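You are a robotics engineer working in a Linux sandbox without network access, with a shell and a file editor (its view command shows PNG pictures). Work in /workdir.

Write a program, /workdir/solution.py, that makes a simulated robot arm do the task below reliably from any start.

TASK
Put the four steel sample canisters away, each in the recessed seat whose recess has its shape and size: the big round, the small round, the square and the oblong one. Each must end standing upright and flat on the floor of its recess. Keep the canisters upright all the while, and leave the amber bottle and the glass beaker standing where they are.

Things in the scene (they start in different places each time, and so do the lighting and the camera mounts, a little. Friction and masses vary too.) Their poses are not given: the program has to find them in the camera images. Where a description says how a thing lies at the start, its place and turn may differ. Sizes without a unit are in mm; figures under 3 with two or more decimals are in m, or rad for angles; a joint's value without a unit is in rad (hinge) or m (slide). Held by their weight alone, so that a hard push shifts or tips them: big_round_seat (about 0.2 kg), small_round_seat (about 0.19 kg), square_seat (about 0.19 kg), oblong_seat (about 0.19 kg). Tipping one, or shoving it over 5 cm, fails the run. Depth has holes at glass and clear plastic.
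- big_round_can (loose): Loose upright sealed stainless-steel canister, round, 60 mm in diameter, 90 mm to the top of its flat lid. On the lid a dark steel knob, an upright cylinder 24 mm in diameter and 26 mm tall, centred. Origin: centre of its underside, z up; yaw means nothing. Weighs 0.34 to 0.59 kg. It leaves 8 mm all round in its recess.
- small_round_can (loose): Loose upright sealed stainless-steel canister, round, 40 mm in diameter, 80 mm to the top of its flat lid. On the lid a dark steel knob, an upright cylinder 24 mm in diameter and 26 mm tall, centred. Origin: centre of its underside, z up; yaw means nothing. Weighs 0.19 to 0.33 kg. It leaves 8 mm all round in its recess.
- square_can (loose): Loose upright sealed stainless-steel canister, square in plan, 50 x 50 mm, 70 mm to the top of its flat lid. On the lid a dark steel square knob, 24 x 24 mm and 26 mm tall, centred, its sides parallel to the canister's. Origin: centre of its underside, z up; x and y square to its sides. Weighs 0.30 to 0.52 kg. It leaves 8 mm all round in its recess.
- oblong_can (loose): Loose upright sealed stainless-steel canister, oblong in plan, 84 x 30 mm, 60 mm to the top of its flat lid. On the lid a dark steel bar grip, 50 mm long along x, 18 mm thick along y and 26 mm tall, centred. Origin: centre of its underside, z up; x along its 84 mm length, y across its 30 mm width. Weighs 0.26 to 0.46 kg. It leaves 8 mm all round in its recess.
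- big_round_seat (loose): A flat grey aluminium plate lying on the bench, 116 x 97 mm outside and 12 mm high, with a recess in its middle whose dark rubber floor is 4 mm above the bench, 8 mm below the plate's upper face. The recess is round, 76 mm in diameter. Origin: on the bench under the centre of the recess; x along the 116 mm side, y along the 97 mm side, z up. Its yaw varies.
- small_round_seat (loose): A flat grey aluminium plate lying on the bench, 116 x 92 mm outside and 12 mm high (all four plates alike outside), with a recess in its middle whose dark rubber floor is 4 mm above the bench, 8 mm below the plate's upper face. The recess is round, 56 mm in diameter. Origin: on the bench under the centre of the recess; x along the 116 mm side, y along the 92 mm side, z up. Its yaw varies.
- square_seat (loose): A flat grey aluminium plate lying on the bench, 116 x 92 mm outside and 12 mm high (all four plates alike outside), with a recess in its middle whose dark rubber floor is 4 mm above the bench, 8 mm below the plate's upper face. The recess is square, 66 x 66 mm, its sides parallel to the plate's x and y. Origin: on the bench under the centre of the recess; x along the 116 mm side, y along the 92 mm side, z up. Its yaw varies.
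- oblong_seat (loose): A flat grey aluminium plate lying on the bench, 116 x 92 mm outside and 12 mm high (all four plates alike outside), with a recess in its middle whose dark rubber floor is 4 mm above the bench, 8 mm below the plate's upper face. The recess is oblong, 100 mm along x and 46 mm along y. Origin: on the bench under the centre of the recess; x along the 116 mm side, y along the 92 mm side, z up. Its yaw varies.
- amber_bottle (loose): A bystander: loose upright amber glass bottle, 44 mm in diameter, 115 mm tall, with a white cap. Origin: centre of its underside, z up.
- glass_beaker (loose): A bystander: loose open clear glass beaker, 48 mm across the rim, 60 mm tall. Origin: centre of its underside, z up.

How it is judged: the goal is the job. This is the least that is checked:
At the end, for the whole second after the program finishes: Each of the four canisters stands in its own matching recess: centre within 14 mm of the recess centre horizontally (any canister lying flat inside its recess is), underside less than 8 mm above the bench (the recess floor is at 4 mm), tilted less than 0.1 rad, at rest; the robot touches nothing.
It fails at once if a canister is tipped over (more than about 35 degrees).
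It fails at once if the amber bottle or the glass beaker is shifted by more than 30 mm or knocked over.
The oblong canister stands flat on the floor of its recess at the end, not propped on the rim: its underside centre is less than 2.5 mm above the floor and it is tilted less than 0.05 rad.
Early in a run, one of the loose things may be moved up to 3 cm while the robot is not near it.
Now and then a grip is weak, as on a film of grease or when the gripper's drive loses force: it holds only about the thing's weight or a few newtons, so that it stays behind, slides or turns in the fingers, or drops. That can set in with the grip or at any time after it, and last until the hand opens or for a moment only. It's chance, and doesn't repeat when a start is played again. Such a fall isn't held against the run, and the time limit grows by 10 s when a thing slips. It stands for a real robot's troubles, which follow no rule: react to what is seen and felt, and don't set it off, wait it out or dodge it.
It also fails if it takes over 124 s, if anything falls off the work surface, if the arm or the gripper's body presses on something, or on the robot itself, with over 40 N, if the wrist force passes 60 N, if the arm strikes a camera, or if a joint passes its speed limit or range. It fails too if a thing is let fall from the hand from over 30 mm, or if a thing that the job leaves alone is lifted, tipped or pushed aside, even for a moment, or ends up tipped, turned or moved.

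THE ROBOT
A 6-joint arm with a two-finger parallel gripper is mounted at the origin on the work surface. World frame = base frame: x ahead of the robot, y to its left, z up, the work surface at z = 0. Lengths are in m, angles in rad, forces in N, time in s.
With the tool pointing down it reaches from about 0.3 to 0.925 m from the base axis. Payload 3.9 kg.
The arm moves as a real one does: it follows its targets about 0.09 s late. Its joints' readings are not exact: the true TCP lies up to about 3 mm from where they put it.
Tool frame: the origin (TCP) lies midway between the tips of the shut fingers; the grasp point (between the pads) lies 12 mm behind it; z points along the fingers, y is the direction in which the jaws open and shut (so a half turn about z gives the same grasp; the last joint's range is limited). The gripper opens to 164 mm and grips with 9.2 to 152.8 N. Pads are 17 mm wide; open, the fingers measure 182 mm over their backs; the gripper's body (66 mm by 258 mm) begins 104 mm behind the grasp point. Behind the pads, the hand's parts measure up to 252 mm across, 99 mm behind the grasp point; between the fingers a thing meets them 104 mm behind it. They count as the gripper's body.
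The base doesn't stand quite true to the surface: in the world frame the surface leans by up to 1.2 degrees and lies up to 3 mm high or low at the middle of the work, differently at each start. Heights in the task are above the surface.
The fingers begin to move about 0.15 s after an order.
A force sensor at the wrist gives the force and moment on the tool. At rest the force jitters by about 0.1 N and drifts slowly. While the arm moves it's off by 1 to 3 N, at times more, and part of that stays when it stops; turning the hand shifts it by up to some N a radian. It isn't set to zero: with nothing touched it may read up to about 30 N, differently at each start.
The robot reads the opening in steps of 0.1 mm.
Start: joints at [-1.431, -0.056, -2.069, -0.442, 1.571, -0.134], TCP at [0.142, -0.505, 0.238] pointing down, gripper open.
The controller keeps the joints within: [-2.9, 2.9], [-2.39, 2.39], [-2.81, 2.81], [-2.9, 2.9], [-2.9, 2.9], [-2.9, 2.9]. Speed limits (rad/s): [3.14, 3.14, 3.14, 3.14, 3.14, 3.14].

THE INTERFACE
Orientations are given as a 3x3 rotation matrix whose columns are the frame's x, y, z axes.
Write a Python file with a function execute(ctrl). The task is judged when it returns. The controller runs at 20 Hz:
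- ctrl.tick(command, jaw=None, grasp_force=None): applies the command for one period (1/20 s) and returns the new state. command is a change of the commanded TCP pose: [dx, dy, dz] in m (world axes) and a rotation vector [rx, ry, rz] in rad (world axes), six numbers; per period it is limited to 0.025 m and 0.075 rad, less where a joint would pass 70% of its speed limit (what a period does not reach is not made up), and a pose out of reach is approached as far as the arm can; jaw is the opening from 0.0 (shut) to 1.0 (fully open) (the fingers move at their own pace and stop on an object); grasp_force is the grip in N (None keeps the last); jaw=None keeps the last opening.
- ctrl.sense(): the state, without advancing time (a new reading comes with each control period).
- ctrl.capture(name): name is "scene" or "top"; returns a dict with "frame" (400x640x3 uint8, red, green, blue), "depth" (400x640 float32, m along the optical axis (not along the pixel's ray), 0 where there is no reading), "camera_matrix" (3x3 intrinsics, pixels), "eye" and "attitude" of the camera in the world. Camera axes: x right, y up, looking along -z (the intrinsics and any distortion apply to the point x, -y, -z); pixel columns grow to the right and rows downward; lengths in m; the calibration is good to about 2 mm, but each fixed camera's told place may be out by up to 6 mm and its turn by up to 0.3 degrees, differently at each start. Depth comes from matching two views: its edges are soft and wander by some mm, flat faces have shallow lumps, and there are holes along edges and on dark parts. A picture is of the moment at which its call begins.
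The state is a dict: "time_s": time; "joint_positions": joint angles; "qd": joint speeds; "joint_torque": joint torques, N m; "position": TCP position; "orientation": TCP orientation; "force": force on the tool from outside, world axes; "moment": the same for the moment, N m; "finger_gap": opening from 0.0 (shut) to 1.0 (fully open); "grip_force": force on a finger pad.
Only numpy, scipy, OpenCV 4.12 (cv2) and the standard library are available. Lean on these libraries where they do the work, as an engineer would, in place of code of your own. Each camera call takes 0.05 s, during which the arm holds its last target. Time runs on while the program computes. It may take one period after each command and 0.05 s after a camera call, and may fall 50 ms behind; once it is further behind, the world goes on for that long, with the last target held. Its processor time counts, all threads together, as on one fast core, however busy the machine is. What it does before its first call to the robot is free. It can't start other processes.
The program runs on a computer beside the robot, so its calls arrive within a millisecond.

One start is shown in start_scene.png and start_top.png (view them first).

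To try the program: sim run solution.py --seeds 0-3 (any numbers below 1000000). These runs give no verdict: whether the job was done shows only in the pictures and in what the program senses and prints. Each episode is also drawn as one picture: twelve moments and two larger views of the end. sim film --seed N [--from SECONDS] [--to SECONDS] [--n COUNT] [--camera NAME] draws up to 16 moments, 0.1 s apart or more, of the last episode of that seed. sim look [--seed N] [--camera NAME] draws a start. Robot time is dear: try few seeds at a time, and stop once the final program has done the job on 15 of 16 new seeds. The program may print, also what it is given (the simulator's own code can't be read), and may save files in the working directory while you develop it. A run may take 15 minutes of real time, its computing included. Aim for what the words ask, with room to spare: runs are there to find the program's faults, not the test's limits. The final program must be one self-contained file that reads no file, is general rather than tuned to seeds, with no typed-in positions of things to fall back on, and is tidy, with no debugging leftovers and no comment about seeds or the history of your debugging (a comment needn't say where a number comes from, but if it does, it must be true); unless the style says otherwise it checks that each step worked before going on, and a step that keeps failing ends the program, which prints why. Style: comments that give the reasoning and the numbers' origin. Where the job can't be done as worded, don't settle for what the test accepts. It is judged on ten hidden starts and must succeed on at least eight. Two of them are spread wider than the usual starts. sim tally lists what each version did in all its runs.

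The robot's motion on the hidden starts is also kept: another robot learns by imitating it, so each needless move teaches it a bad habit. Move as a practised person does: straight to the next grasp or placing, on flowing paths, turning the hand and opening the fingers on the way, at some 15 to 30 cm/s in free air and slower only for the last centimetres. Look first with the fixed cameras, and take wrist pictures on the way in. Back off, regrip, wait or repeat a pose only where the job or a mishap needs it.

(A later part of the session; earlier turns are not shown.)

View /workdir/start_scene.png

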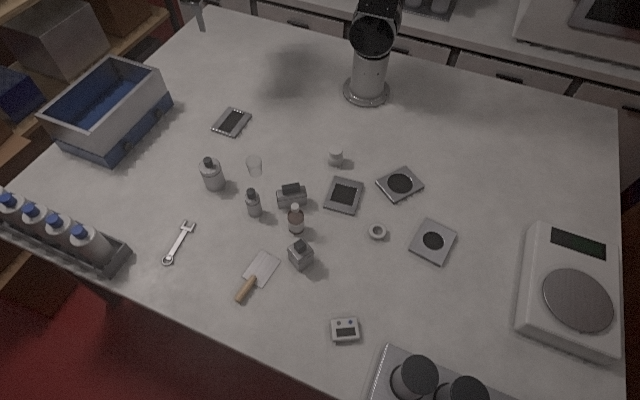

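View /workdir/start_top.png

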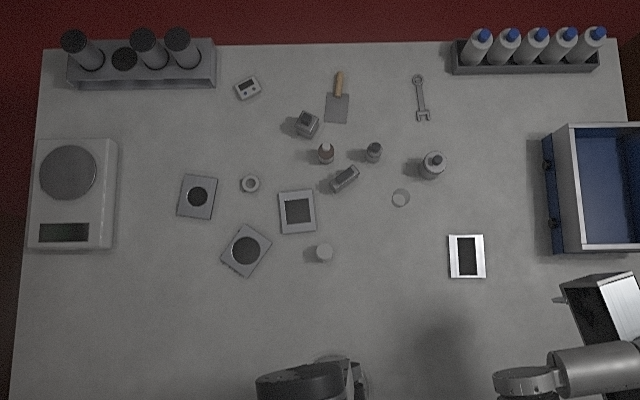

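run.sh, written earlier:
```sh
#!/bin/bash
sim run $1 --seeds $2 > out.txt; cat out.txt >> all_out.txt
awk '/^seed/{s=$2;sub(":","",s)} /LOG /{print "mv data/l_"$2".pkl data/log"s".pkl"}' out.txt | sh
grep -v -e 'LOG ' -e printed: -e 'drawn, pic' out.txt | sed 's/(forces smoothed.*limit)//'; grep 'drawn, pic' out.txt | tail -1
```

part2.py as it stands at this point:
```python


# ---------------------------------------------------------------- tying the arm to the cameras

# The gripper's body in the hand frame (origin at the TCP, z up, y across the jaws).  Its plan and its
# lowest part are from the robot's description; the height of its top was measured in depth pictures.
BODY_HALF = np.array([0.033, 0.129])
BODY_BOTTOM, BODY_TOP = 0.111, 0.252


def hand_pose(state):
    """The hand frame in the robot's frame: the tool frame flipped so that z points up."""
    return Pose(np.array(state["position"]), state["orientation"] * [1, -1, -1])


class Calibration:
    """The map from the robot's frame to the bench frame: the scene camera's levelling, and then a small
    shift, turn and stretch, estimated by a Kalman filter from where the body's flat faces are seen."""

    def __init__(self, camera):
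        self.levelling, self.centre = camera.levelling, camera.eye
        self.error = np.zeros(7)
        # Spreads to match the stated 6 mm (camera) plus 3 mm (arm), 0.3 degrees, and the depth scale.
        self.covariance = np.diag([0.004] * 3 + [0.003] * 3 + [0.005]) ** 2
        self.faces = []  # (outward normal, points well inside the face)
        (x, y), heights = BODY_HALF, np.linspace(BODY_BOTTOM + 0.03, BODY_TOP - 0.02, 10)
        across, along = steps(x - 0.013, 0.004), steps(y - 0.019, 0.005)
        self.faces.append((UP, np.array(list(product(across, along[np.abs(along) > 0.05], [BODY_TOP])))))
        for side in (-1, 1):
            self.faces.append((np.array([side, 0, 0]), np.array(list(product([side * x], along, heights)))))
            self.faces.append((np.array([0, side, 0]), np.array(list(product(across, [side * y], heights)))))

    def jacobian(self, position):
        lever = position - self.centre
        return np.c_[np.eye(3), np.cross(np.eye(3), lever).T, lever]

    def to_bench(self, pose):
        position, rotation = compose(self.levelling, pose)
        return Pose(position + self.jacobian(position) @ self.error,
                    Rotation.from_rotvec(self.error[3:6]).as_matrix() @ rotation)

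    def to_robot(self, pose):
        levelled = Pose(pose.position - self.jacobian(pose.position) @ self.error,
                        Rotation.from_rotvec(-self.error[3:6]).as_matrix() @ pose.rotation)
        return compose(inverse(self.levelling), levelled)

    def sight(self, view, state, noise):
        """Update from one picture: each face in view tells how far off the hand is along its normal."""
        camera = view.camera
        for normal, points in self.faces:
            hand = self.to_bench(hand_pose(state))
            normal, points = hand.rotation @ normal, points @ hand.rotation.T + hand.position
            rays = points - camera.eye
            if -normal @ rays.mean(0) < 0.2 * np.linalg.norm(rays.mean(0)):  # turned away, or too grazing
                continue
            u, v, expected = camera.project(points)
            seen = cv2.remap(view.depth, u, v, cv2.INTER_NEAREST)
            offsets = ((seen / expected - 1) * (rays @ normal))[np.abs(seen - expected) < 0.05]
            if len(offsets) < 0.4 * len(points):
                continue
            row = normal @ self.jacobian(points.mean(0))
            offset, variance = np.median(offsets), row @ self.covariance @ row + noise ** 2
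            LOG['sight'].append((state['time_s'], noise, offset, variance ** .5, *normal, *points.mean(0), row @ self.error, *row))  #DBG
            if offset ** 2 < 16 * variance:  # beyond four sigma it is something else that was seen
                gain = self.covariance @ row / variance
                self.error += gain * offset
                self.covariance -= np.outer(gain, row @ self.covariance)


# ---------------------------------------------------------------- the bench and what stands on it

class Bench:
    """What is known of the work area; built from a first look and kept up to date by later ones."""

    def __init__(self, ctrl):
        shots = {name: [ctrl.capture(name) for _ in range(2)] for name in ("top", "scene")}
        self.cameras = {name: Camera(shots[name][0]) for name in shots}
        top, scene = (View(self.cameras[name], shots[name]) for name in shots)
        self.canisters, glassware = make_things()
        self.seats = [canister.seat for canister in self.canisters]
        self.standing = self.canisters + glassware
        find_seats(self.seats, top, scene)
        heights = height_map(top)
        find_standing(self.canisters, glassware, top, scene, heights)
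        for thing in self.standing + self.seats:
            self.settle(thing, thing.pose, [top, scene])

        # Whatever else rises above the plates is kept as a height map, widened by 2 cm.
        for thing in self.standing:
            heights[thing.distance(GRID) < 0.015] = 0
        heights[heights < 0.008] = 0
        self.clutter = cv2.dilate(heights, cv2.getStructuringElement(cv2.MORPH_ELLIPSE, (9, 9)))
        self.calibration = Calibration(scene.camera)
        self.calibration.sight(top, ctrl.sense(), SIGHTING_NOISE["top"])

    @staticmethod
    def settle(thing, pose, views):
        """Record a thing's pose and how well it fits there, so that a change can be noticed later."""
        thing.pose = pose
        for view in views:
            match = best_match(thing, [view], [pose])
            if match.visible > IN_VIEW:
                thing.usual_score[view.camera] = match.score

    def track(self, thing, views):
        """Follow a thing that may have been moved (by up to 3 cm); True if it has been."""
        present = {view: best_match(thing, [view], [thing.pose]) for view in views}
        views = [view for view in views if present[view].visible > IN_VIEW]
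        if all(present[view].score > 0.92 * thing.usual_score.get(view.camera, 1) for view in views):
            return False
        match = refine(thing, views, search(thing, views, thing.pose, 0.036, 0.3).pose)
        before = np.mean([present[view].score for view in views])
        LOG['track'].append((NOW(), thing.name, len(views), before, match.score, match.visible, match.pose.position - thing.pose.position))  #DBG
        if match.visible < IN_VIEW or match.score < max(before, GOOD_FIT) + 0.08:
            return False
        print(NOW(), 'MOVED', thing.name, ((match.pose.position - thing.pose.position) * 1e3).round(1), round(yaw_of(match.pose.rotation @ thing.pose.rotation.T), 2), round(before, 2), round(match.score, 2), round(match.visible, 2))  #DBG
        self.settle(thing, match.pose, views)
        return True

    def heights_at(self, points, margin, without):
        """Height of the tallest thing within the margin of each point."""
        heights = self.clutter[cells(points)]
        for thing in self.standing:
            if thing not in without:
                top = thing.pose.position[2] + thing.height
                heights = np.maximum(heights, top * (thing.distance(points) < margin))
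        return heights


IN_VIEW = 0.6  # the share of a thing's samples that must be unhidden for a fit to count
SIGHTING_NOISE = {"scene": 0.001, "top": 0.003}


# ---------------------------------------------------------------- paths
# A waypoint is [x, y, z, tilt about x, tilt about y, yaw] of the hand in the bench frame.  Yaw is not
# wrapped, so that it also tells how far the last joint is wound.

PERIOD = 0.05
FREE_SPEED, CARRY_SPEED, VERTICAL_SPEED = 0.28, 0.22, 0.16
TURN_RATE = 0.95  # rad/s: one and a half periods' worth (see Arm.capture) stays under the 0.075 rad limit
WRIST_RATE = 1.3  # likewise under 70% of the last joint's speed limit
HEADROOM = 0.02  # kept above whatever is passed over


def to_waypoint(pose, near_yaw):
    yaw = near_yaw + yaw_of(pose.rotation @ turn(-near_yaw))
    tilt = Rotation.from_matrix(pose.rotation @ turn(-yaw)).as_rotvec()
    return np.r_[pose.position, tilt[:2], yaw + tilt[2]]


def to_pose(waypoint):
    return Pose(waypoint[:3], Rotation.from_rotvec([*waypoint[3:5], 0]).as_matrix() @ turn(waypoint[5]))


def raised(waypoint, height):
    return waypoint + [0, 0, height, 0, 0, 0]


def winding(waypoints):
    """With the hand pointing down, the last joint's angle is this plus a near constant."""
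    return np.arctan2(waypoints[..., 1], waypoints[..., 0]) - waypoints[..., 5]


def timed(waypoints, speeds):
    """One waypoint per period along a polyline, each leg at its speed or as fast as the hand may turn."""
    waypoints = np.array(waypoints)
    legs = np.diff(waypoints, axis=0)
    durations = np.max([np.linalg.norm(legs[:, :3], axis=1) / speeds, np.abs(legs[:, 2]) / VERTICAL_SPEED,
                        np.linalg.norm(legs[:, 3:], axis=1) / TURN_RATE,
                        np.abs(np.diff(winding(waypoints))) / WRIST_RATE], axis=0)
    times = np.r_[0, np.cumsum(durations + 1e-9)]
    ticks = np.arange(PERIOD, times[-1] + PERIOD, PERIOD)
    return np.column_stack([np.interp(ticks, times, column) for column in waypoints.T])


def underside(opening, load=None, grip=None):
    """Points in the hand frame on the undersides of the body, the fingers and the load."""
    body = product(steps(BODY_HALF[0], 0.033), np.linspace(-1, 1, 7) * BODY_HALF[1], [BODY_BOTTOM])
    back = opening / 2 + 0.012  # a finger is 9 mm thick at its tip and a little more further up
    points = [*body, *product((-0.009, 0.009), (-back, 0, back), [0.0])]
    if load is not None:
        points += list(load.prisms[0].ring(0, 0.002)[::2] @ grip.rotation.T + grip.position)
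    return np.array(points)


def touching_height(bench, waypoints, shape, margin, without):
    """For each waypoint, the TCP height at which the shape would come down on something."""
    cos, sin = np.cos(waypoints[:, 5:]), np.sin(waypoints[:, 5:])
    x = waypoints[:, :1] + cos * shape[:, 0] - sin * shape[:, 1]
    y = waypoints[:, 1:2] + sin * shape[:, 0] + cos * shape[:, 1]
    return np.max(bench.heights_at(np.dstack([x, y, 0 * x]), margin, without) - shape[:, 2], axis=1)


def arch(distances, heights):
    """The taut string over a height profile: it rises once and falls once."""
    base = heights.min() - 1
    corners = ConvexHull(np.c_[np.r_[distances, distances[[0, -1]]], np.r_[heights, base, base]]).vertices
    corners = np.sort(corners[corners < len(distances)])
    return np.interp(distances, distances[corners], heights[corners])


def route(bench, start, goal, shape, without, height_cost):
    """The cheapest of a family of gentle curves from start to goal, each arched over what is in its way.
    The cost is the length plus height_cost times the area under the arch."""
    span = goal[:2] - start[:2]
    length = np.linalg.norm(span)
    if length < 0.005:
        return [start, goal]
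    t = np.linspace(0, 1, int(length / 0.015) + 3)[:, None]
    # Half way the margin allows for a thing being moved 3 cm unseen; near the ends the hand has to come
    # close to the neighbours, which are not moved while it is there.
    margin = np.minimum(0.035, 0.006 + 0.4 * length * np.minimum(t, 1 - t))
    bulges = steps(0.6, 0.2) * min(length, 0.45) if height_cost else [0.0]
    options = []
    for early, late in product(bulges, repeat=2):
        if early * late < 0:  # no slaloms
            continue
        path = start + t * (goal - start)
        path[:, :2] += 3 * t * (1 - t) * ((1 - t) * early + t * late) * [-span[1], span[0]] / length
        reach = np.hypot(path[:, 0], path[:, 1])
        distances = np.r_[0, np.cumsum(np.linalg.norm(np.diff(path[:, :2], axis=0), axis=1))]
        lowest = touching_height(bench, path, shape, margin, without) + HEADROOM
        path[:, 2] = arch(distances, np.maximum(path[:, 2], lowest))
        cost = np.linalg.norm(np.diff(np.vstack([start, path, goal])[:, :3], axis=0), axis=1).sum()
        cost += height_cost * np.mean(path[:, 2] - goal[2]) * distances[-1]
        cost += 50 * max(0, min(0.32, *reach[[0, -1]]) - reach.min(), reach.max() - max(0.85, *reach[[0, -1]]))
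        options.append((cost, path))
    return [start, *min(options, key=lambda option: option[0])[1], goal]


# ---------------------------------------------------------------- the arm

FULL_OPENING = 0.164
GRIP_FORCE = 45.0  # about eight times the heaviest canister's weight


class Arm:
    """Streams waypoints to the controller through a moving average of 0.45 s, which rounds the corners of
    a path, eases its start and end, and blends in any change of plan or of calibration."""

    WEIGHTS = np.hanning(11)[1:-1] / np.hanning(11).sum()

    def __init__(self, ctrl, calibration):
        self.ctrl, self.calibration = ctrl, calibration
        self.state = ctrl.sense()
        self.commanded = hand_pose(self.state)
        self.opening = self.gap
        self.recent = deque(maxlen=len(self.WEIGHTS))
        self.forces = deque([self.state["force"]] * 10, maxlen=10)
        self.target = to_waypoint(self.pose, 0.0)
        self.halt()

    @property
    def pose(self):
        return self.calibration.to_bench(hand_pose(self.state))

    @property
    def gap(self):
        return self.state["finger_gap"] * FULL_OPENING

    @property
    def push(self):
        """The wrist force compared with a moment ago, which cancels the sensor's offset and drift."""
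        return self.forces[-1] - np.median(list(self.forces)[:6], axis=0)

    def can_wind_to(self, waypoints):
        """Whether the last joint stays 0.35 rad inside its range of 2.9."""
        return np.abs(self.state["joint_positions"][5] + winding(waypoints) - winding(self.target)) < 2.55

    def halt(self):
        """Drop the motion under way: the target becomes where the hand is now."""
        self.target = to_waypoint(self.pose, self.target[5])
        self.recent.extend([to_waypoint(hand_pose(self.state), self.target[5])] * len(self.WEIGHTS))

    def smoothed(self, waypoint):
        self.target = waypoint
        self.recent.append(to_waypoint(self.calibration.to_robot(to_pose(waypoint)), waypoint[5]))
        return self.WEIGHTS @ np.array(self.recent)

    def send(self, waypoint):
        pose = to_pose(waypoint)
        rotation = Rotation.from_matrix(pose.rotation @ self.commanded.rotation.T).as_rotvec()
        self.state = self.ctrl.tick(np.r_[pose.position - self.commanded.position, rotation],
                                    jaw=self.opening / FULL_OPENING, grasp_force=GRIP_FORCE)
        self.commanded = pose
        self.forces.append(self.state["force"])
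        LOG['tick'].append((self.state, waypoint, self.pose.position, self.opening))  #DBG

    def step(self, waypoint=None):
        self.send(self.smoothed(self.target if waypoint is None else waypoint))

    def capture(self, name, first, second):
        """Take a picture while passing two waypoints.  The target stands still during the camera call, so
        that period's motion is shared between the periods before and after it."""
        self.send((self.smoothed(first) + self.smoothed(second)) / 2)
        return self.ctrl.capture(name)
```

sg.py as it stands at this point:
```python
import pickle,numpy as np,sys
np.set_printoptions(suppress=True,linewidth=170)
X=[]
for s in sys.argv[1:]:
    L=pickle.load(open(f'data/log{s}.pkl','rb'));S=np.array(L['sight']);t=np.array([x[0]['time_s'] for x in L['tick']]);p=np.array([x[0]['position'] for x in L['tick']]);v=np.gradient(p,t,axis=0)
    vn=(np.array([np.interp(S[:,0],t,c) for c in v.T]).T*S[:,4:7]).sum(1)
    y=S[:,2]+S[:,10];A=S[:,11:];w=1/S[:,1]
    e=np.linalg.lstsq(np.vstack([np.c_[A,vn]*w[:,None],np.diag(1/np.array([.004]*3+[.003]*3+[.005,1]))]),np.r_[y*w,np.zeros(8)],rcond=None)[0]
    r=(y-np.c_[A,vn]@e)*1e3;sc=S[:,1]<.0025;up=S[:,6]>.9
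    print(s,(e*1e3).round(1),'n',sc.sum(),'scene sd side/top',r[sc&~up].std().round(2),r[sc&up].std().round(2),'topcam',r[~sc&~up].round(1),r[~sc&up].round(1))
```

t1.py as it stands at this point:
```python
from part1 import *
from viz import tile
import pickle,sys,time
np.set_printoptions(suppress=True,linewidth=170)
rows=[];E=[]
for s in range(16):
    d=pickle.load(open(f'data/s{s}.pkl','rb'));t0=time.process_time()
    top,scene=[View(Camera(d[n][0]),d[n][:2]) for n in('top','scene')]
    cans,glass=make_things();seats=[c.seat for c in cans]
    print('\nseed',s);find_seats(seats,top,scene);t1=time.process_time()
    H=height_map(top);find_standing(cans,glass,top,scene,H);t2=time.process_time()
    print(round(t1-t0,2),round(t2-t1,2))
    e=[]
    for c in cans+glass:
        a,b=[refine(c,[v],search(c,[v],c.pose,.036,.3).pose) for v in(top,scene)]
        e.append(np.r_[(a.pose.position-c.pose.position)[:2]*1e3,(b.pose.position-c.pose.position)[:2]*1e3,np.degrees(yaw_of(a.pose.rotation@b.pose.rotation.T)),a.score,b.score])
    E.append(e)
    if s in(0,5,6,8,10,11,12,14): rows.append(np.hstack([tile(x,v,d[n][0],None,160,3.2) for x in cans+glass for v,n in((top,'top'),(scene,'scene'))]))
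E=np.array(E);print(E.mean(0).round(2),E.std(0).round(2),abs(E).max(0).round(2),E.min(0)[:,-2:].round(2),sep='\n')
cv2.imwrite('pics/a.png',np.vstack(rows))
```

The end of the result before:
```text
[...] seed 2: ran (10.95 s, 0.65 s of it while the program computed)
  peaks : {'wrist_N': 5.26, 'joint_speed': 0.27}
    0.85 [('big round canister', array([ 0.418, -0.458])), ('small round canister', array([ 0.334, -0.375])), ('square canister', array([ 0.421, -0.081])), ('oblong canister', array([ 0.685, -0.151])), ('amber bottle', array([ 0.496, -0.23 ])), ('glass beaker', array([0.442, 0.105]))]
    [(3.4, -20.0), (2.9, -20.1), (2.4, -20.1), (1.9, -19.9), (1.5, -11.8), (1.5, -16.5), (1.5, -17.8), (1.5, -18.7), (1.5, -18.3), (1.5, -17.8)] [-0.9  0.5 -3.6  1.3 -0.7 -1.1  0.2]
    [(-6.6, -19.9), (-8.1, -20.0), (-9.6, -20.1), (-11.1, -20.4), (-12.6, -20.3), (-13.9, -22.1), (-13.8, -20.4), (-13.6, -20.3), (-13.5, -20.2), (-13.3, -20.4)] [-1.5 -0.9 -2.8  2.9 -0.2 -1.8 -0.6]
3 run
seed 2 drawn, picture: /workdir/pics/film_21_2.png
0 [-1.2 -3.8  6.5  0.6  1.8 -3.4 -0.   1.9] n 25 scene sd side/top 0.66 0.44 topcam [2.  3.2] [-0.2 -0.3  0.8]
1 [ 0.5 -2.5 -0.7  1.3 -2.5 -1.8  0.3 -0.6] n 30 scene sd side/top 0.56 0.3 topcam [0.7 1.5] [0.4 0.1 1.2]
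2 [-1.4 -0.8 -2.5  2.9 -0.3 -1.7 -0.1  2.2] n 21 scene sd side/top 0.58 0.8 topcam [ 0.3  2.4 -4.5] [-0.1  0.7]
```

```bash
cd /workdir; sed -i 's/0.111, 0.252/0.111, 0.2537/; s/the height of its top was measured in depth pictures./its top was measured in depth with the tips on a knob./' part2.py
cat > part3.py <<'E'


# ---------------------------------------------------------------- the job

TIP_ABOVE_LID = 0.003  # the pads then cover nearly all of the 26 mm knob
JAW_ROOM = 0.012  # between each open pad and the knob
TOUCH_SPEED = 0.025  # meeting a hard surface at 0.03 m/s was measured to peak near 20 N
TOUCH_FORCE = 3.5  # above the sensor's error in slow motion
BUMP_FORCE = 12.0  # above its error in fast motion plus the weight of a canister
LOOK_EVERY = 10  # periods between pictures on the move
ATTEMPTS = 4


class Mishap(Exception):
    """A step went wrong in a way that looking again and regripping can mend."""


class Job:
    def __init__(self, ctrl):
        self.bench = Bench(ctrl)
        self.arm = Arm(ctrl, self.bench.calibration)
        self.held = None  # the canister in the hand
        self.grip = None  # its pose in the hand frame
        self.unchecked = deque()  # (thing, view) pairs still to be compared, one per period

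    def run(self):
        attempts = dict.fromkeys(self.bench.canisters, 0)
        waiting = self.shortest_order(self.bench.canisters)
        while waiting:
            canister = waiting[0]
            attempts[canister] += 1
            if attempts[canister] > ATTEMPTS:
                raise Failure(f"the {canister.name} is still not seated after {ATTEMPTS} attempts")
            try:
                self.pick(canister)
                self.place(canister)
                waiting.pop(0)
            except Mishap as mishap:
                print(f"{canister.name}: {mishap}")
                print('   at', NOW())  #DBG
                self.recover(canister)
                if self.is_seated(canister):
                    waiting.pop(0)
            if not waiting:
                waiting = self.inspect()

    def shortest_order(self, canisters):
        """The order with the least empty-handed travel (the carrying is the same in any order)."""
        def travel(order):
            starts = [self.arm.pose] + [canister.seat.pose for canister in order]
            return sum(np.linalg.norm(c.pose.position - start.position) for c, start in zip(order, starts))

        return list(min(permutations(canisters), key=travel))

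    # ---- looking

    def look(self, name, first=None, second=None):
        """Take a picture, on the move if two waypoints are given, and sight the hand in it."""
        arm = self.arm
        shot = arm.capture(name, *((arm.target,) * 2 if first is None else (first, second)))
        view = View(self.bench.cameras[name], [shot])
        self.bench.calibration.sight(view, arm.state, SIGHTING_NOISE[name])
        if self.held is not None and name == 'scene':  #DBG
            LOG['held'].append((NOW(), self.held.name, shot, view.camera.eye, view.camera.axes, arm.pose.position, arm.pose.rotation, tuple(self.grip), tuple(self.held.seat.pose)))  #DBG
        return view

    def check_all(self, view, target):
        """Queue every loose thing to be checked against a picture, the target first."""
        others = [thing for thing in self.bench.standing + self.bench.seats if thing not in (target, self.held)]
        self.unchecked = deque((thing, view) for thing in [target, *others] if not self.is_finished(thing))

    def is_finished(self, thing):
        return any(thing in (c, c.seat) and c is not self.held and self.is_seated(c) for c in self.bench.canisters)

    @staticmethod
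    def is_seated(canister):
        """On the rim a canister would be off centre by more than the play, or lean by 0.1 rad or more."""
        offset = canister.pose.position - canister.seat.pose.position
        return (np.hypot(*offset[:2]) < PLAY + 0.003 and offset[2] < RECESS_FLOOR + 0.0045
                and canister.pose.rotation[2, 2] > np.cos(0.075))

    # ---- planning

    def choose_yaw(self, waypoint, symmetry, near_yaw, shape, canister):
        """(cost, waypoint) for each way of turning the hand that gives the same result.  The cost is the
        turn in rad, plus penalties for coming close to things and for hiding the work from the camera."""
        options = np.tile(waypoint, (13 if symmetry == 0 else 5, 1))
        if symmetry == 0:
            options[:, 5] = near_yaw + steps(np.pi / 2, np.pi / 12)
        else:
            options[:, 5] += symmetry * (round((near_yaw - waypoint[5]) / symmetry) + steps(2, 1))
        costs = np.abs(options[:, 5] - near_yaw) + 100 * ~self.arm.can_wind_to(options)
        for margin, penalty in ((0.004, 10), (0.012, 3), (0.025, 1)):
            costs += penalty * (touching_height(self.bench, options, shape, margin, [canister]) > waypoint[2] - 0.01)
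        sight = self.bench.cameras["scene"].eye - waypoint[:3]
        costs += 0.6 * (np.abs(np.cos(options[:, 5] - np.arctan2(sight[1], sight[0]))) < 0.5)
        return list(zip(costs, options))

    def placing(self, canister, grip, near_yaw):
        """(cost, waypoint) at which a canister so gripped stands on the floor of its recess."""
        seat = canister.seat.pose
        home = Pose(seat.position + RECESS_FLOOR * UP, seat.rotation)
        nominal = to_waypoint(compose(home, inverse(grip)), near_yaw)
        shape = underside(canister.knob_width + 2 * JAW_ROOM)
        cost, chosen = min(self.choose_yaw(nominal, canister.symmetry, near_yaw, shape, canister),
                           key=lambda option: option[0])
        home = Pose(home.position, turn(chosen[5] - nominal[5]) @ home.rotation)
        return cost, to_waypoint(compose(home, inverse(grip)), chosen[5])

    def grasping(self, canister, grip):
        """The grasp waypoint that is cheapest together with the placing that follows it."""
        yaw = self.arm.target[5]
        options = self.choose_yaw(to_waypoint(compose(canister.pose, inverse(grip)), yaw), canister.symmetry,
                                  yaw, underside(canister.knob_width + 2 * JAW_ROOM), canister)
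        return min(options, key=lambda option: option[0] + self.placing(canister, grip, option[1][5])[0])[1]

    def plan_approach(self, canister, grip, leave_height):
        """Up off the last knob, over to the next, and down round it."""
        start, goal = self.arm.target, self.grasping(canister, grip)
        axis = np.r_[to_pose(goal).rotation[:, 2], 0, 0, 0]
        across = route(self.bench, raised(start, max(0, leave_height - start[2])),
                       goal + (KNOB_HEIGHT + HEADROOM) * axis, underside(self.arm.opening), [], height_cost=0)
        return timed([start, *across, goal + KNOB_HEIGHT * axis, goal], [FREE_SPEED] * len(across) + [0.1, 0.07])

    def plan_carry(self, canister):
        """Up, over to the seat, and down until the underside is 4 mm above the rim."""
        start, goal = self.arm.target, self.placing(canister, self.grip, self.arm.target[5])[1]
        rim = raised(goal, PLATE_TOP - RECESS_FLOOR)
        above = raised(rim, HEADROOM)
        across = route(self.bench, raised(start, max(0, above[2] - start[2])), above,
                       underside(canister.knob_width, canister, self.grip), [canister], height_cost=4)
        speeds = [0.1] + [CARRY_SPEED] * (len(across) - 1) + [0.07]
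        return timed([start, *across, raised(rim, 0.004)], speeds)

    # ---- moving

    def travel(self, plan, target):
        """Follow plan() while watching the bench and the grip; plan afresh if something has changed."""
        path, since_look = deque(plan()), 0
        while path:
            since_look += 1
            if since_look >= LOOK_EVERY and len(path) > 5:
                view = self.look("scene", path.popleft(), path.popleft())
                self.check_all(view, target)
                since_look = 0
            else:
                self.arm.step(path.popleft())
            self.check_grip()
            if np.linalg.norm(self.arm.push) > BUMP_FORCE:
                self.arm.halt()
                raise Mishap("ran into something")
            if self.unchecked:
                thing, view = self.unchecked.popleft()
                if self.bench.track(thing, [view]) and (thing is target or len(path) > 12):
                    path = deque(plan())

    def check_grip(self):
        if self.held is not None and self.arm.gap < self.held.knob_width - 0.004:
            raise Mishap("slipped out of the fingers")

    def pick(self, canister):
        arm = self.arm
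        arm.opening = canister.knob_width + 2 * JAW_ROOM
        grip = Pose(-(canister.lid + TIP_ABOVE_LID) * UP, np.eye(3))
        leave_height = touching_height(self.bench, arm.target[None], underside(arm.opening), 0.005, [])[0] + HEADROOM
        self.travel(lambda: self.plan_approach(canister, grip, leave_height), canister)
        for _ in range(6):  # the rest of the smoothing and the arm's lag pass in the fingers' 0.15 s delay
            arm.step()
            if arm.push[2] > BUMP_FORCE:
                arm.halt()
                raise Mishap("the fingers came down on it")
        arm.opening = 0.0
        self.check_all(self.look("top"), canister.seat)
        for _ in range(25):
            gap = arm.gap
            arm.step()
            if abs(arm.gap - gap) < 0.0003 and arm.gap < canister.knob_width + JAW_ROOM:
                break
        print(NOW(), 'grip', canister.name, round(arm.gap * 1e3, 1), round(arm.state['grip_force'], 1), arm.push.round(1))  #DBG
        if abs(arm.gap - canister.knob_width) > 0.003:
            raise Mishap(f"the fingers stopped at {1000 * arm.gap:.1f} mm, not squarely on the knob")
        self.held, self.grip = canister, grip
        self.unchecked = deque(pair for pair in self.unchecked if pair[0] is not canister)

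    def lower(self, depth):
        """Go down slowly until the wrist feels support; False if there is none within the depth."""
        arm = self.arm
        for waypoint in timed([arm.target, raised(arm.target, -depth)], TOUCH_SPEED):
            arm.step(waypoint)
            self.check_grip()
            if arm.push[2] > TOUCH_FORCE:
                arm.halt()
                return True
        return False

    def place(self, canister):
        self.travel(lambda: self.plan_carry(canister), canister.seat)
        if not self.lower(0.03):
            raise Mishap("no floor was felt under it")
        pose = compose(self.arm.pose, self.grip)
        print(NOW(), 'touch', round(pose.position[2] * 1e3, 1), self.arm.push.round(1))  #DBG
        if pose.position[2] > (RECESS_FLOOR + PLATE_TOP) / 2:
            raise Mishap("it came to rest too high")
        self.release(canister)

    def release(self, canister):
        arm = self.arm
        arm.opening = canister.knob_width + 2 * JAW_ROOM
        if self.held is not None:
            canister.pose = compose(arm.pose, self.grip)
        self.held = None
        self.check_all(self.look("top"), canister)
        for _ in range(30):
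            arm.step()
            if arm.gap > canister.knob_width + 0.003 and arm.state["grip_force"] < 1:
                return
        raise Failure("the fingers do not open")

    def recover(self, canister):
        for _ in range(15): self.arm.step()
        raise Failure("todo")

    def inspect(self):
        arm = self.arm
        for waypoint in timed([arm.target, raised(arm.target, 0.12)], FREE_SPEED):
            arm.step(waypoint)
        for _ in range(5): arm.step()
        views = [self.look(name) for name in self.bench.cameras]
        for c in self.bench.canisters:
            m = refine(c, views, search(c, views, c.pose, .02, .2).pose)
            print(c.name, ((m.pose.position - c.seat.pose.position) * 1e3).round(1), round(m.score, 2), round(m.visible, 2), round(np.degrees(yaw_of(m.pose.rotation @ c.pose.rotation.T)), 1))
        return []


def execute(ctrl):
    try:
        Job(ctrl).run()
        print("All four canisters are seated.")
    except Failure as failure:
        print(f"Stopped: {failure}")
E
cat part1.py part2.py part3.py dbg.py > dev.py; ./run.sh dev.py 0-3
```

```text
seed 0: ran (27.77 s, 0.57 s of it while the program computed)
  peaks : {'wrist_N': 32.23, 'joint_speed': 0.44}
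    3.98 grip big round canister 23.2 45.0 [ 0.1 -0.6  1.2]
    4.58 MOVED small round canister [ 9.5 13.   0. ] 0.0 0.22 0.65 1.0
    6.53 touch 3.4 [-0.   1.3 12.1]
    6.83 MOVED small round canister [-4.  0.  0.] 0.0 0.5 0.6 1.0
    7.38 MOVED small round canister [4.  0.5 0. ] 0.0 0.46 0.61 1.0
    9.22 grip square canister 23.8 44.9 [ 0.1 -0.4  1.5]
    9.32 MOVED small round canister [-2.5 -0.5  0. ] 0.0 0.48 0.59 1.0
    10.38 MOVED small round canister [ 5. -1.  0.] 0.0 0.49 0.58 1.0
    11.53 touch 3.9 [-14.5  -5.7  32.8]
    12.82 MOVED small round canister [-3.5  1.5  0. ] 0.0 0.53 0.61 1.0
    14.47 grip small round canister 23.2 45.0 [ 0.  -0.2  0.6]
    16.98 touch 3.9 [-2.5 -2.2 11.9]
    18.27 MOVED oblong canister [3.5 1.  0. ] -0.02 0.48 0.59 0.88
    19.93 grip oblong canister 17.7 44.9 [-0.1 -0.1  0.3]
    25.02 touch 4.9 [-5.   2.1 15.2]
    big round canister [-3.3  2.1  3.4] 0.53 1.0 -0.0
    small round canister [-0.8  1.1  3.9] 0.64 0.99 -0.0
    square canister [-1.2  1.5  3.9] 0.6 1.0 -0.0
    oblong canister [-1.7 -4.6  4.9] 0.61 0.93 1.1
    All four canisters are seated.
seed 1: ran (27.44 s, 0.69 s of it while the program computed)
  peaks : {'wrist_N': 32.03, 'joint_speed': 0.32}
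    4.59 grip big round canister 23.2 45.0 [0.3 0.2 0.6]
    4.89 MOVED glass beaker [ 3. -3.  0.] 0.0 0.63 0.72 1.0
    5.39 MOVED glass beaker [-12.   0.   0.] 0.0 0.6 0.71 1.0
    7.74 touch 4.4 [-7.  -4.9 25.4]
    8.24 MOVED glass beaker [11.5 -1.   0. ] 0.0 0.59 0.76 1.0
    8.74 MOVED glass beaker [-15.   4.   0.] 0.0 0.56 0.72 1.0
    9.74 MOVED square canister [1.5 1.5 0. ] -0.05 0.57 0.65 1.0
    10.74 grip oblong canister 17.8 44.5 [-0.2  0.3  1. ]
    10.99 MOVED glass beaker [15.  -2.5  0. ] 0.0 0.58 0.72 1.0
    11.49 MOVED glass beaker [-10.   8.   0.] 0.0 0.6 0.74 1.0
    14.14 touch 4.8 [-17.4   4.8  31.6]
    14.44 MOVED square canister [-6. -2.  0.] 0.06 0.35 0.52 1.0
    14.54 MOVED glass beaker [11. -8.  0.] 0.0 0.33 0.69 1.0
    14.84 MOVED square canister [6.  1.5 0. ] 0.03 0.37 0.65 1.0
    15.04 MOVED glass beaker [-16.5   3.    0. ] 0.0 0.53 0.76 0.81
    16.79 grip square canister 23.9 44.4 [ 0.1 -0.4  0.3]
    16.99 MOVED glass beaker [13.5  1.   0. ] 0.0 0.47 0.71 1.0
    17.49 MOVED glass beaker [-8.  4.  0.] 0.0 0.64 0.74 1.0
    20.19 touch 4.9 [-5.7  1.  17.5]
    22.44 grip small round canister 23.2 44.8 [0.  0.3 1.3]
    22.59 MOVED glass beaker [10.5 -5.5  0. ] 0.0 0.5 0.73 1.0
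    23.09 MOVED glass beaker [-16.    0.5   0. ] 0.0 0.57 0.73 1.0
    24.64 touch 4.4 [-1.   7.9 21.6]
    big round canister [-0.4 -1.6  4.4] 0.6 1.0 0.0
    small round canister [ 1.1 -1.9  4.4] 0.6 0.64 -0.0
    square canister [-2.1 -3.1  4.9] 0.57 1.0 -1.7
    oblong canister [ 0.3 -1.5  4.8] 0.62 0.98 -0.9
    All four canisters are seated.
seed 2: ran (33.66 s, 0.71 s of it while the program computed)
  peaks : {'wrist_N': 33.15, 'joint_speed': 0.32}
    2.11 MOVED square canister [ 9.5 29.   0. ] 0.1 0.24 0.64 1.0
    3.31 grip big round canister 23.2 45.0 [ 0.4 -0.1  1.1]
    3.46 MOVED square canister [-2.  -1.5  0. ] -0.1 0.5 0.58 0.98
    4.51 MOVED square canister [3.5 0.5 0. ] 0.03 0.55 0.64 1.0
    8.81 touch 2.9 [-7.1 -7.5 27.2]
    9.16 MOVED square canister [-3. -1.  0.] 0.0 0.46 0.61 0.98
    9.31 MOVED glass beaker [4. 0. 0.] 0.0 0.64 0.77 1.0
    9.66 MOVED square canister [4. 0. 0.] -0.01 0.55 0.64 1.0
    9.81 MOVED glass beaker [-5.5 -9.   0. ] 0.0 0.46 0.71 1.0
    13.31 grip small round canister 23.2 45.0 [-0.1 -0.2  0.7]
    13.41 MOVED square canister [-4.5  0.   0. ] -0.02 0.44 0.61 0.99
    13.56 MOVED glass beaker [7.5 6.5 0. ] 0.0 0.56 0.77 1.0
    13.91 MOVED square canister [ 5. -1.  0.] 0.03 0.52 0.62 1.0
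    14.06 MOVED glass beaker [-7.5 -6.   0. ] 0.0 0.45 0.68 1.0
    17.36 touch 3.6 [-3.1  0.8 13.6]
    17.66 MOVED square canister [-4.5  1.5  0. ] -0.06 0.43 0.6 0.79
    18.66 MOVED square canister [3.5 1.5 0. ] 0.12 0.51 0.62 0.99
    20.46 grip square canister 23.8 44.5 [-0.7 -0.4  0.8]
    20.66 MOVED glass beaker [5.5 6.5 0. ] 0.0 0.58 0.79 1.0
    21.16 MOVED glass beaker [-11.   -4.5   0. ] 0.0 0.48 0.72 1.0
    23.31 touch 3.5 [-9.3 -2.8 24.1]
    26.56 grip oblong canister 17.8 44.6 [-0.  -0.2  0.8]
    26.71 MOVED glass beaker [9.  4.5 0. ] 0.0 0.51 0.76 1.0
    27.21 MOVED glass beaker [-10.5  -9.    0. ] 0.0 0.54 0.71 1.0
    28.31 MOVED glass beaker [9.5 0.5 0. ] 0.0 0.58 0.7 0.74
    29.41 MOVED glass beaker [-6. 11.  0.] 0.0 0.49 0.73 0.72
    30.91 touch 3.7 [-11.6  -8.5  23.4]
    big round canister [5.3 4.6 2.9] 0.36 0.28 -0.0
    small round canister [-0.9  0.1  3.6] 0.56 1.0 0.0
    square canister [-0.1 -0.   3.5] 0.62 1.0 -1.1
    oblong canister [1.6 1.6 3.7] 0.66 0.93 -2.0
    All four canisters are seated.
seed 3: ran (31.37 s, 1.22 s of it while the program computed)
  peaks : {'wrist_N': 31.69, 'joint_speed': 0.52}
    5.07 grip square canister 24.0 43.9 [-0.2 -0.8  2. ]
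    5.37 MOVED glass beaker [10.5  7.   0. ] 0.0 0.53 0.72 1.0
    5.67 MOVED big round canister [-21.    0.5   0. ] 0.0 0.23 0.61 1.0
    5.87 MOVED glass beaker [-15.5  -7.5   0. ] 0.0 0.47 0.73 1.0
    8.42 touch 3.9 [-11.3  11.3  32.4]
    8.87 MOVED glass beaker [13.  4.  0.] 0.0 0.42 0.75 1.0
    9.37 MOVED glass beaker [-9.   2.5  0. ] 0.0 0.49 0.7 1.0
    11.72 grip oblong canister 17.8 44.1 [-0.3  0.1  1.1]
    11.97 MOVED glass beaker [7.  1.5 0. ] 0.0 0.58 0.74 1.0
    12.47 MOVED glass beaker [-10.   -7.5   0. ] 0.0 0.48 0.73 1.0
    14.22 touch 4.5 [-6.3  6.8 20.9]
    14.62 MOVED glass beaker [14.   7.5  0. ] 0.0 0.46 0.74 1.0
    15.12 MOVED glass beaker [-11.   -7.5   0. ] 0.0 0.47 0.72 1.0
    17.97 grip small round canister 23.2 45.0 [ 0.1 -0.2  2.1]
    18.17 MOVED glass beaker [12.5  7.   0. ] 0.0 0.56 0.77 1.0
    18.67 MOVED glass beaker [-15.5  -7.    0. ] 0.0 0.48 0.73 1.0
    20.67 touch 4.9 [-2.7 -0.8 12.9]
    23.97 grip big round canister 23.2 45.0 [-0.2 -0.7  1. ]
    24.12 MOVED glass beaker [14.   7.5  0. ] 0.0 0.5 0.76 1.0
    24.62 MOVED glass beaker [-19.  -3.   0.] 0.0 0.53 0.71 1.0
    28.57 touch 4.9 [-2.  -1.   9.7]
    big round canister [ 0.7 -2.8  4.9] 0.54 0.73 -0.0
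    small round canister [-2.7  1.   4.9] 0.61 1.0 0.0
    square canister [-2.9 -1.9  3.9] 0.59 0.39 -2.0
    oblong canister [ 0.3 -0.1  4.5] 0.62 0.97 2.6
    All four canisters are seated.
4 run
seed 3 drawn, picture: /workdir/pics/film_25_3.png
```

View /workdir/pics/film_25_2.png

```bash
cd /workdir; cat > pl.py <<'E'
import pickle,numpy as np,sys,cv2
rows=[]
for s in sys.argv[1:]:
    L=pickle.load(open(f'data/log{s}.pkl','rb'));T=L['tick']
    t=np.array([x[0]['time_s'] for x in T]);p=np.array([x[2] for x in T]);f=np.array([x[0]['force'] for x in T]);f-=f[0]
    g=np.array([x[0]['grip_force'] for x in T]);v=np.r_[0,np.linalg.norm(np.diff(p,axis=0),axis=1)/np.diff(t)]
    im=np.full((360,1900,3),255,'u1');k=1340/t[-1]
    for y,c in((v*1000,(255,0,0)),(p[:,2]*1000,(0,150,0)),(f[:,2]*5+50,(0,0,255)),(g,(0,0,0))):
        cv2.polylines(im,[np.c_[t*k,350-y].astype('i4')],False,c,1,cv2.LINE_AA)
    for i in range(0,int(t[-1]),2): cv2.putText(im,str(i),(int(i*k),12),0,.4,(0,0,0))
    for q,gg in zip(p,g): cv2.circle(im,(int(1620-q[1]*500),int(410-q[0]*500)),2,(0,0,255) if gg>1 else (200,150,0),-1)
    rows.append(im)
cv2.imwrite('pics/a.png',np.vstack(rows))
E
python3 pl.py 0 1 2 3
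cat > dump.py <<'E'
import pickle,numpy as np,sys
np.set_printoptions(suppress=True,linewidth=170)
T=pickle.load(open(f'data/log{sys.argv[1]}.pkl','rb'))['tick']
for s,w,p,o in T:
    if float(sys.argv[2])<s['time_s']<float(sys.argv[3]): print(round(s['time_s'],2),(p*1e3).round(1),((w[:3]-s['position'])*1e3).round(1),(s['force']-T[0][0]['force']).round(1),(s['moment']-T[0][0]['moment']).round(2),round(s['finger_gap']*164,1),round(s['grip_force'],1))
E
python3 dump.py 0 10.8 12.3
```

View /workdir/pics/a.png

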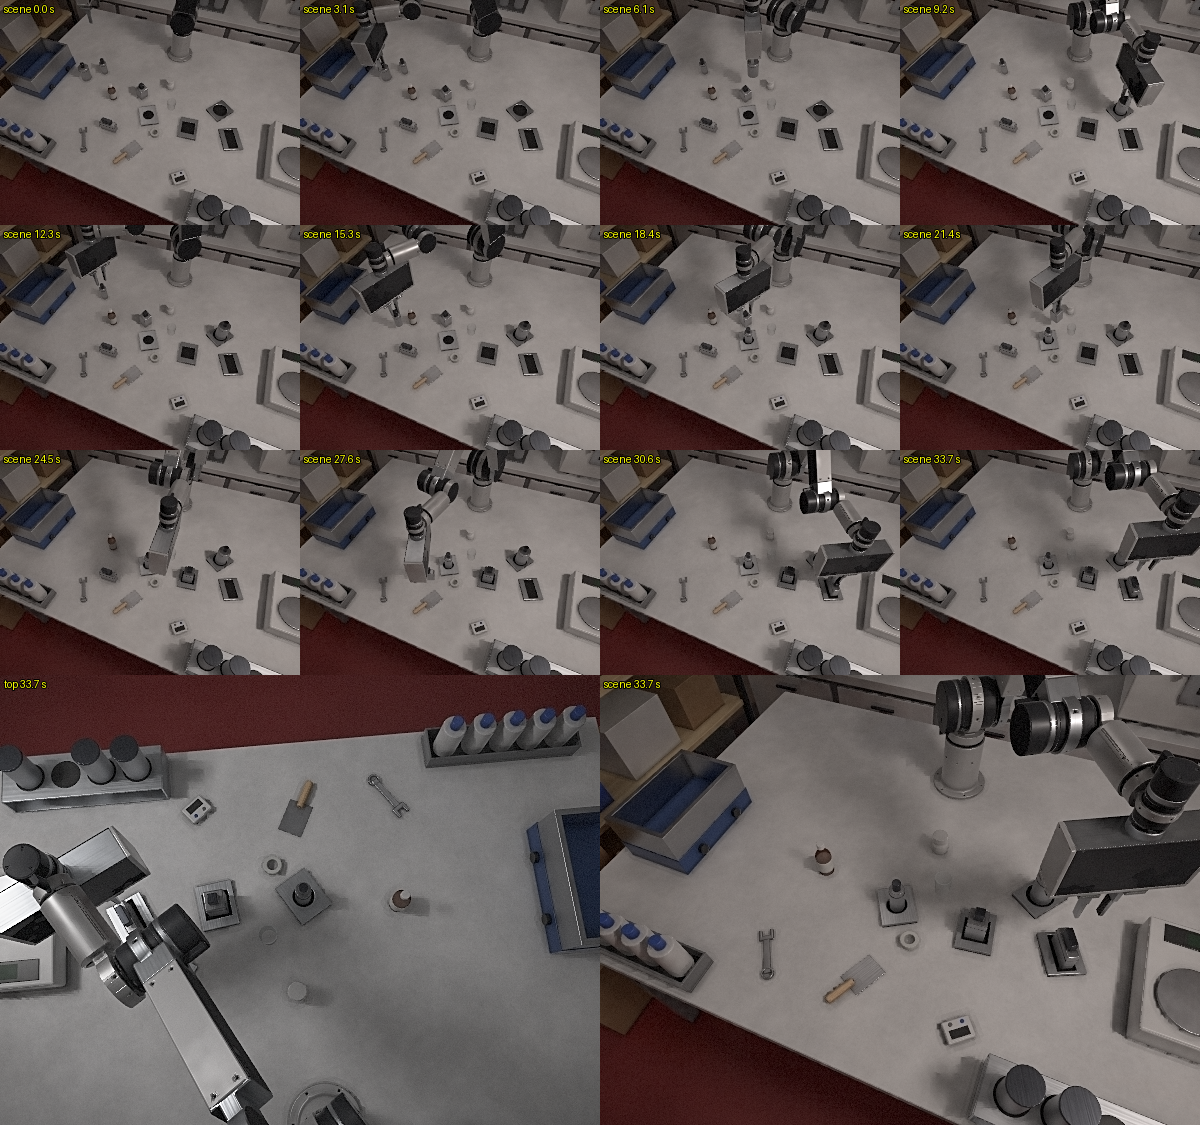

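```text
10.82 [407.8 187.6 100.4] [-1.3  1.6 -5.6] [-0.7  0.4 -4.7] [0.29 0.06 0.01] 23.8 44.9
10.88 [406.9 188.8  97.4] [-0.5  0.6 -5.2] [-0.5  0.3 -4.9] [0.2  0.04 0.01] 23.8 44.9
10.93 [406.5 189.1  94.4] [-0.1  0.2 -4.5] [ 0.4 -0.3 -5.7] [ 0.1  -0.02  0.02] 23.8 44.9
10.97 [406.4 189.2  91.7] [ 0.   0.1 -3.7] [ 0.3 -0.3 -5.3] [ 0.09 -0.03  0.01] 23.8 44.9
11.03 [406.3 189.1  89.6] [ 0.   0.1 -3. ] [ 0.4 -0.5 -5.1] [ 0.05 -0.05  0.  ] 23.8 44.9
11.07 [406.4 189.1  87.8] [ 0.   0.2 -2.5] [ 0.2 -0.  -5.7] [ 0.06 -0.06  0.01] 23.8 44.9
11.12 [406.4 189.1  86.3] [-0.   0.2 -2.3] [-0.1 -0.4 -5.1] [ 0.04 -0.04  0.  ] 23.8 44.9
11.18 [406.5 189.1  85. ] [-0.1  0.2 -2.3] [-0.4  0.  -5.3] [ 0.05 -0.05  0.01] 23.8 44.9
11.22 [406.5 189.1  83.8] [-0.1  0.2 -2.3] [ 0.3  0.1 -4.9] [ 0.06 -0.06  0.  ] 23.8 44.9
11.28 [406.5 189.1  82.6] [-0.1  0.2 -2.3] [-0.1 -0.1 -4.7] [ 0.05 -0.06 -0.01] 23.8 44.9
11.32 [406.5 189.1  81.3] [-0.1  0.2 -2.3] [-0.3 -0.3 -4.9] [ 0.06 -0.05  0.01] 23.8 44.9
11.38 [406.5 189.1  80.1] [-0.1  0.2 -2.3] [ 0.1 -0.5 -5. ] [ 0.06 -0.06  0.  ] 23.8 44.9
11.43 [406.5 189.1  78.8] [-0.1  0.2 -2.3] [ 0.3 -0.6 -5.6] [ 0.07 -0.06  0.  ] 23.8 44.9
11.47 [406.5 189.1  77.5] [-0.1  0.2 -2.3] [ 0.4 -0.2 -5.8] [ 0.06 -0.06  0.  ] 23.8 44.9
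11.53 [407.1 189.3  76.9] [-0.7  0.  -2.9] [-14.6  -5.7  27.8] [-1.03  4.7   0.11] 23.8 45.0
11.57 [408.  189.6  76.9] [-0.9 -0.4  0. ] [-19.6  -4.9  35.6] [-1.11  6.41  0.21] 23.8 45.2
11.68 [407.4 189.3  77. ] [-0.3 -0.  -0. ] [ 2.4 -0.5  0.6] [ 0.16 -0.76 -0.01] 23.8 45.0
11.72 [407.1 189.2  76.8] [0.1 0.1 0.1] [ 0.1 -0.4  0.3] [ 0.06 -0.03  0.02] 27.0 0.0
11.78 [406.8 189.1  76.7] [0.3 0.1 0.3] [ 0.4 -0.2  0.2] [ 0.08 -0.04  0.01] 32.9 0.0
11.82 [406.7 189.1  76.6] [0.4 0.2 0.4] [ 0.2 -0.2  0.1] [ 0.08 -0.04  0.02] 39.9 0.0
11.88 [406.7 189.1  76.8] [0.4 0.1 1. ] [ 0.1 -0.4 -0.4] [ 0.06 -0.06  0.  ] 45.1 0.0
11.93 [406.7 189.1  77.3] [0.4 0.1 2.2] [ 0.6 -0.5 -0.5] [ 0.08 -0.07  0.01] 47.0 0.0
11.97 [406.6 189.1  78.5] [0.5 0.1 4.2] [ 0.7 -0.5 -1.3] [ 0.08 -0.06  0.  ] 47.6 0.0
12.03 [406.6 189.1  80.9] [0.5 0.  6.6] [ 0.3 -0.6 -1.8] [ 0.08 -0.05  0.03] 47.9 0.0
12.07 [406.6 189.2  84.8] [ 0.6 -0.   8.9] [ 0.6  0.2 -1.7] [ 0.06 -0.06 -0.  ] 47.9 0.0
12.12 [406.7 189.3  90. ] [ 0.9 -0.1 10.5] [ 0.8 -0.7 -1.1] [ 0.05 -0.05  0.  ] 48.0 0.0
12.18 [407.  189.5  96.3] [ 1.6  0.  10.8] [ 0.3 -0.4 -0.9] [ 0.07 -0.    0.  ] 48.0 0.0
12.22 [407.8 189.8 102.9] [2.6 0.3 9.8] [-0.4 -0.6  1.1] [0.04 0.01 0.  ] 48.0 0.0
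12.28 [409.4 190.3 109.2] [6.  1.2 9.1] [-1.8  0.4  0.2] [ 0.03  0.16 -0.02] 48.0 0.0
```

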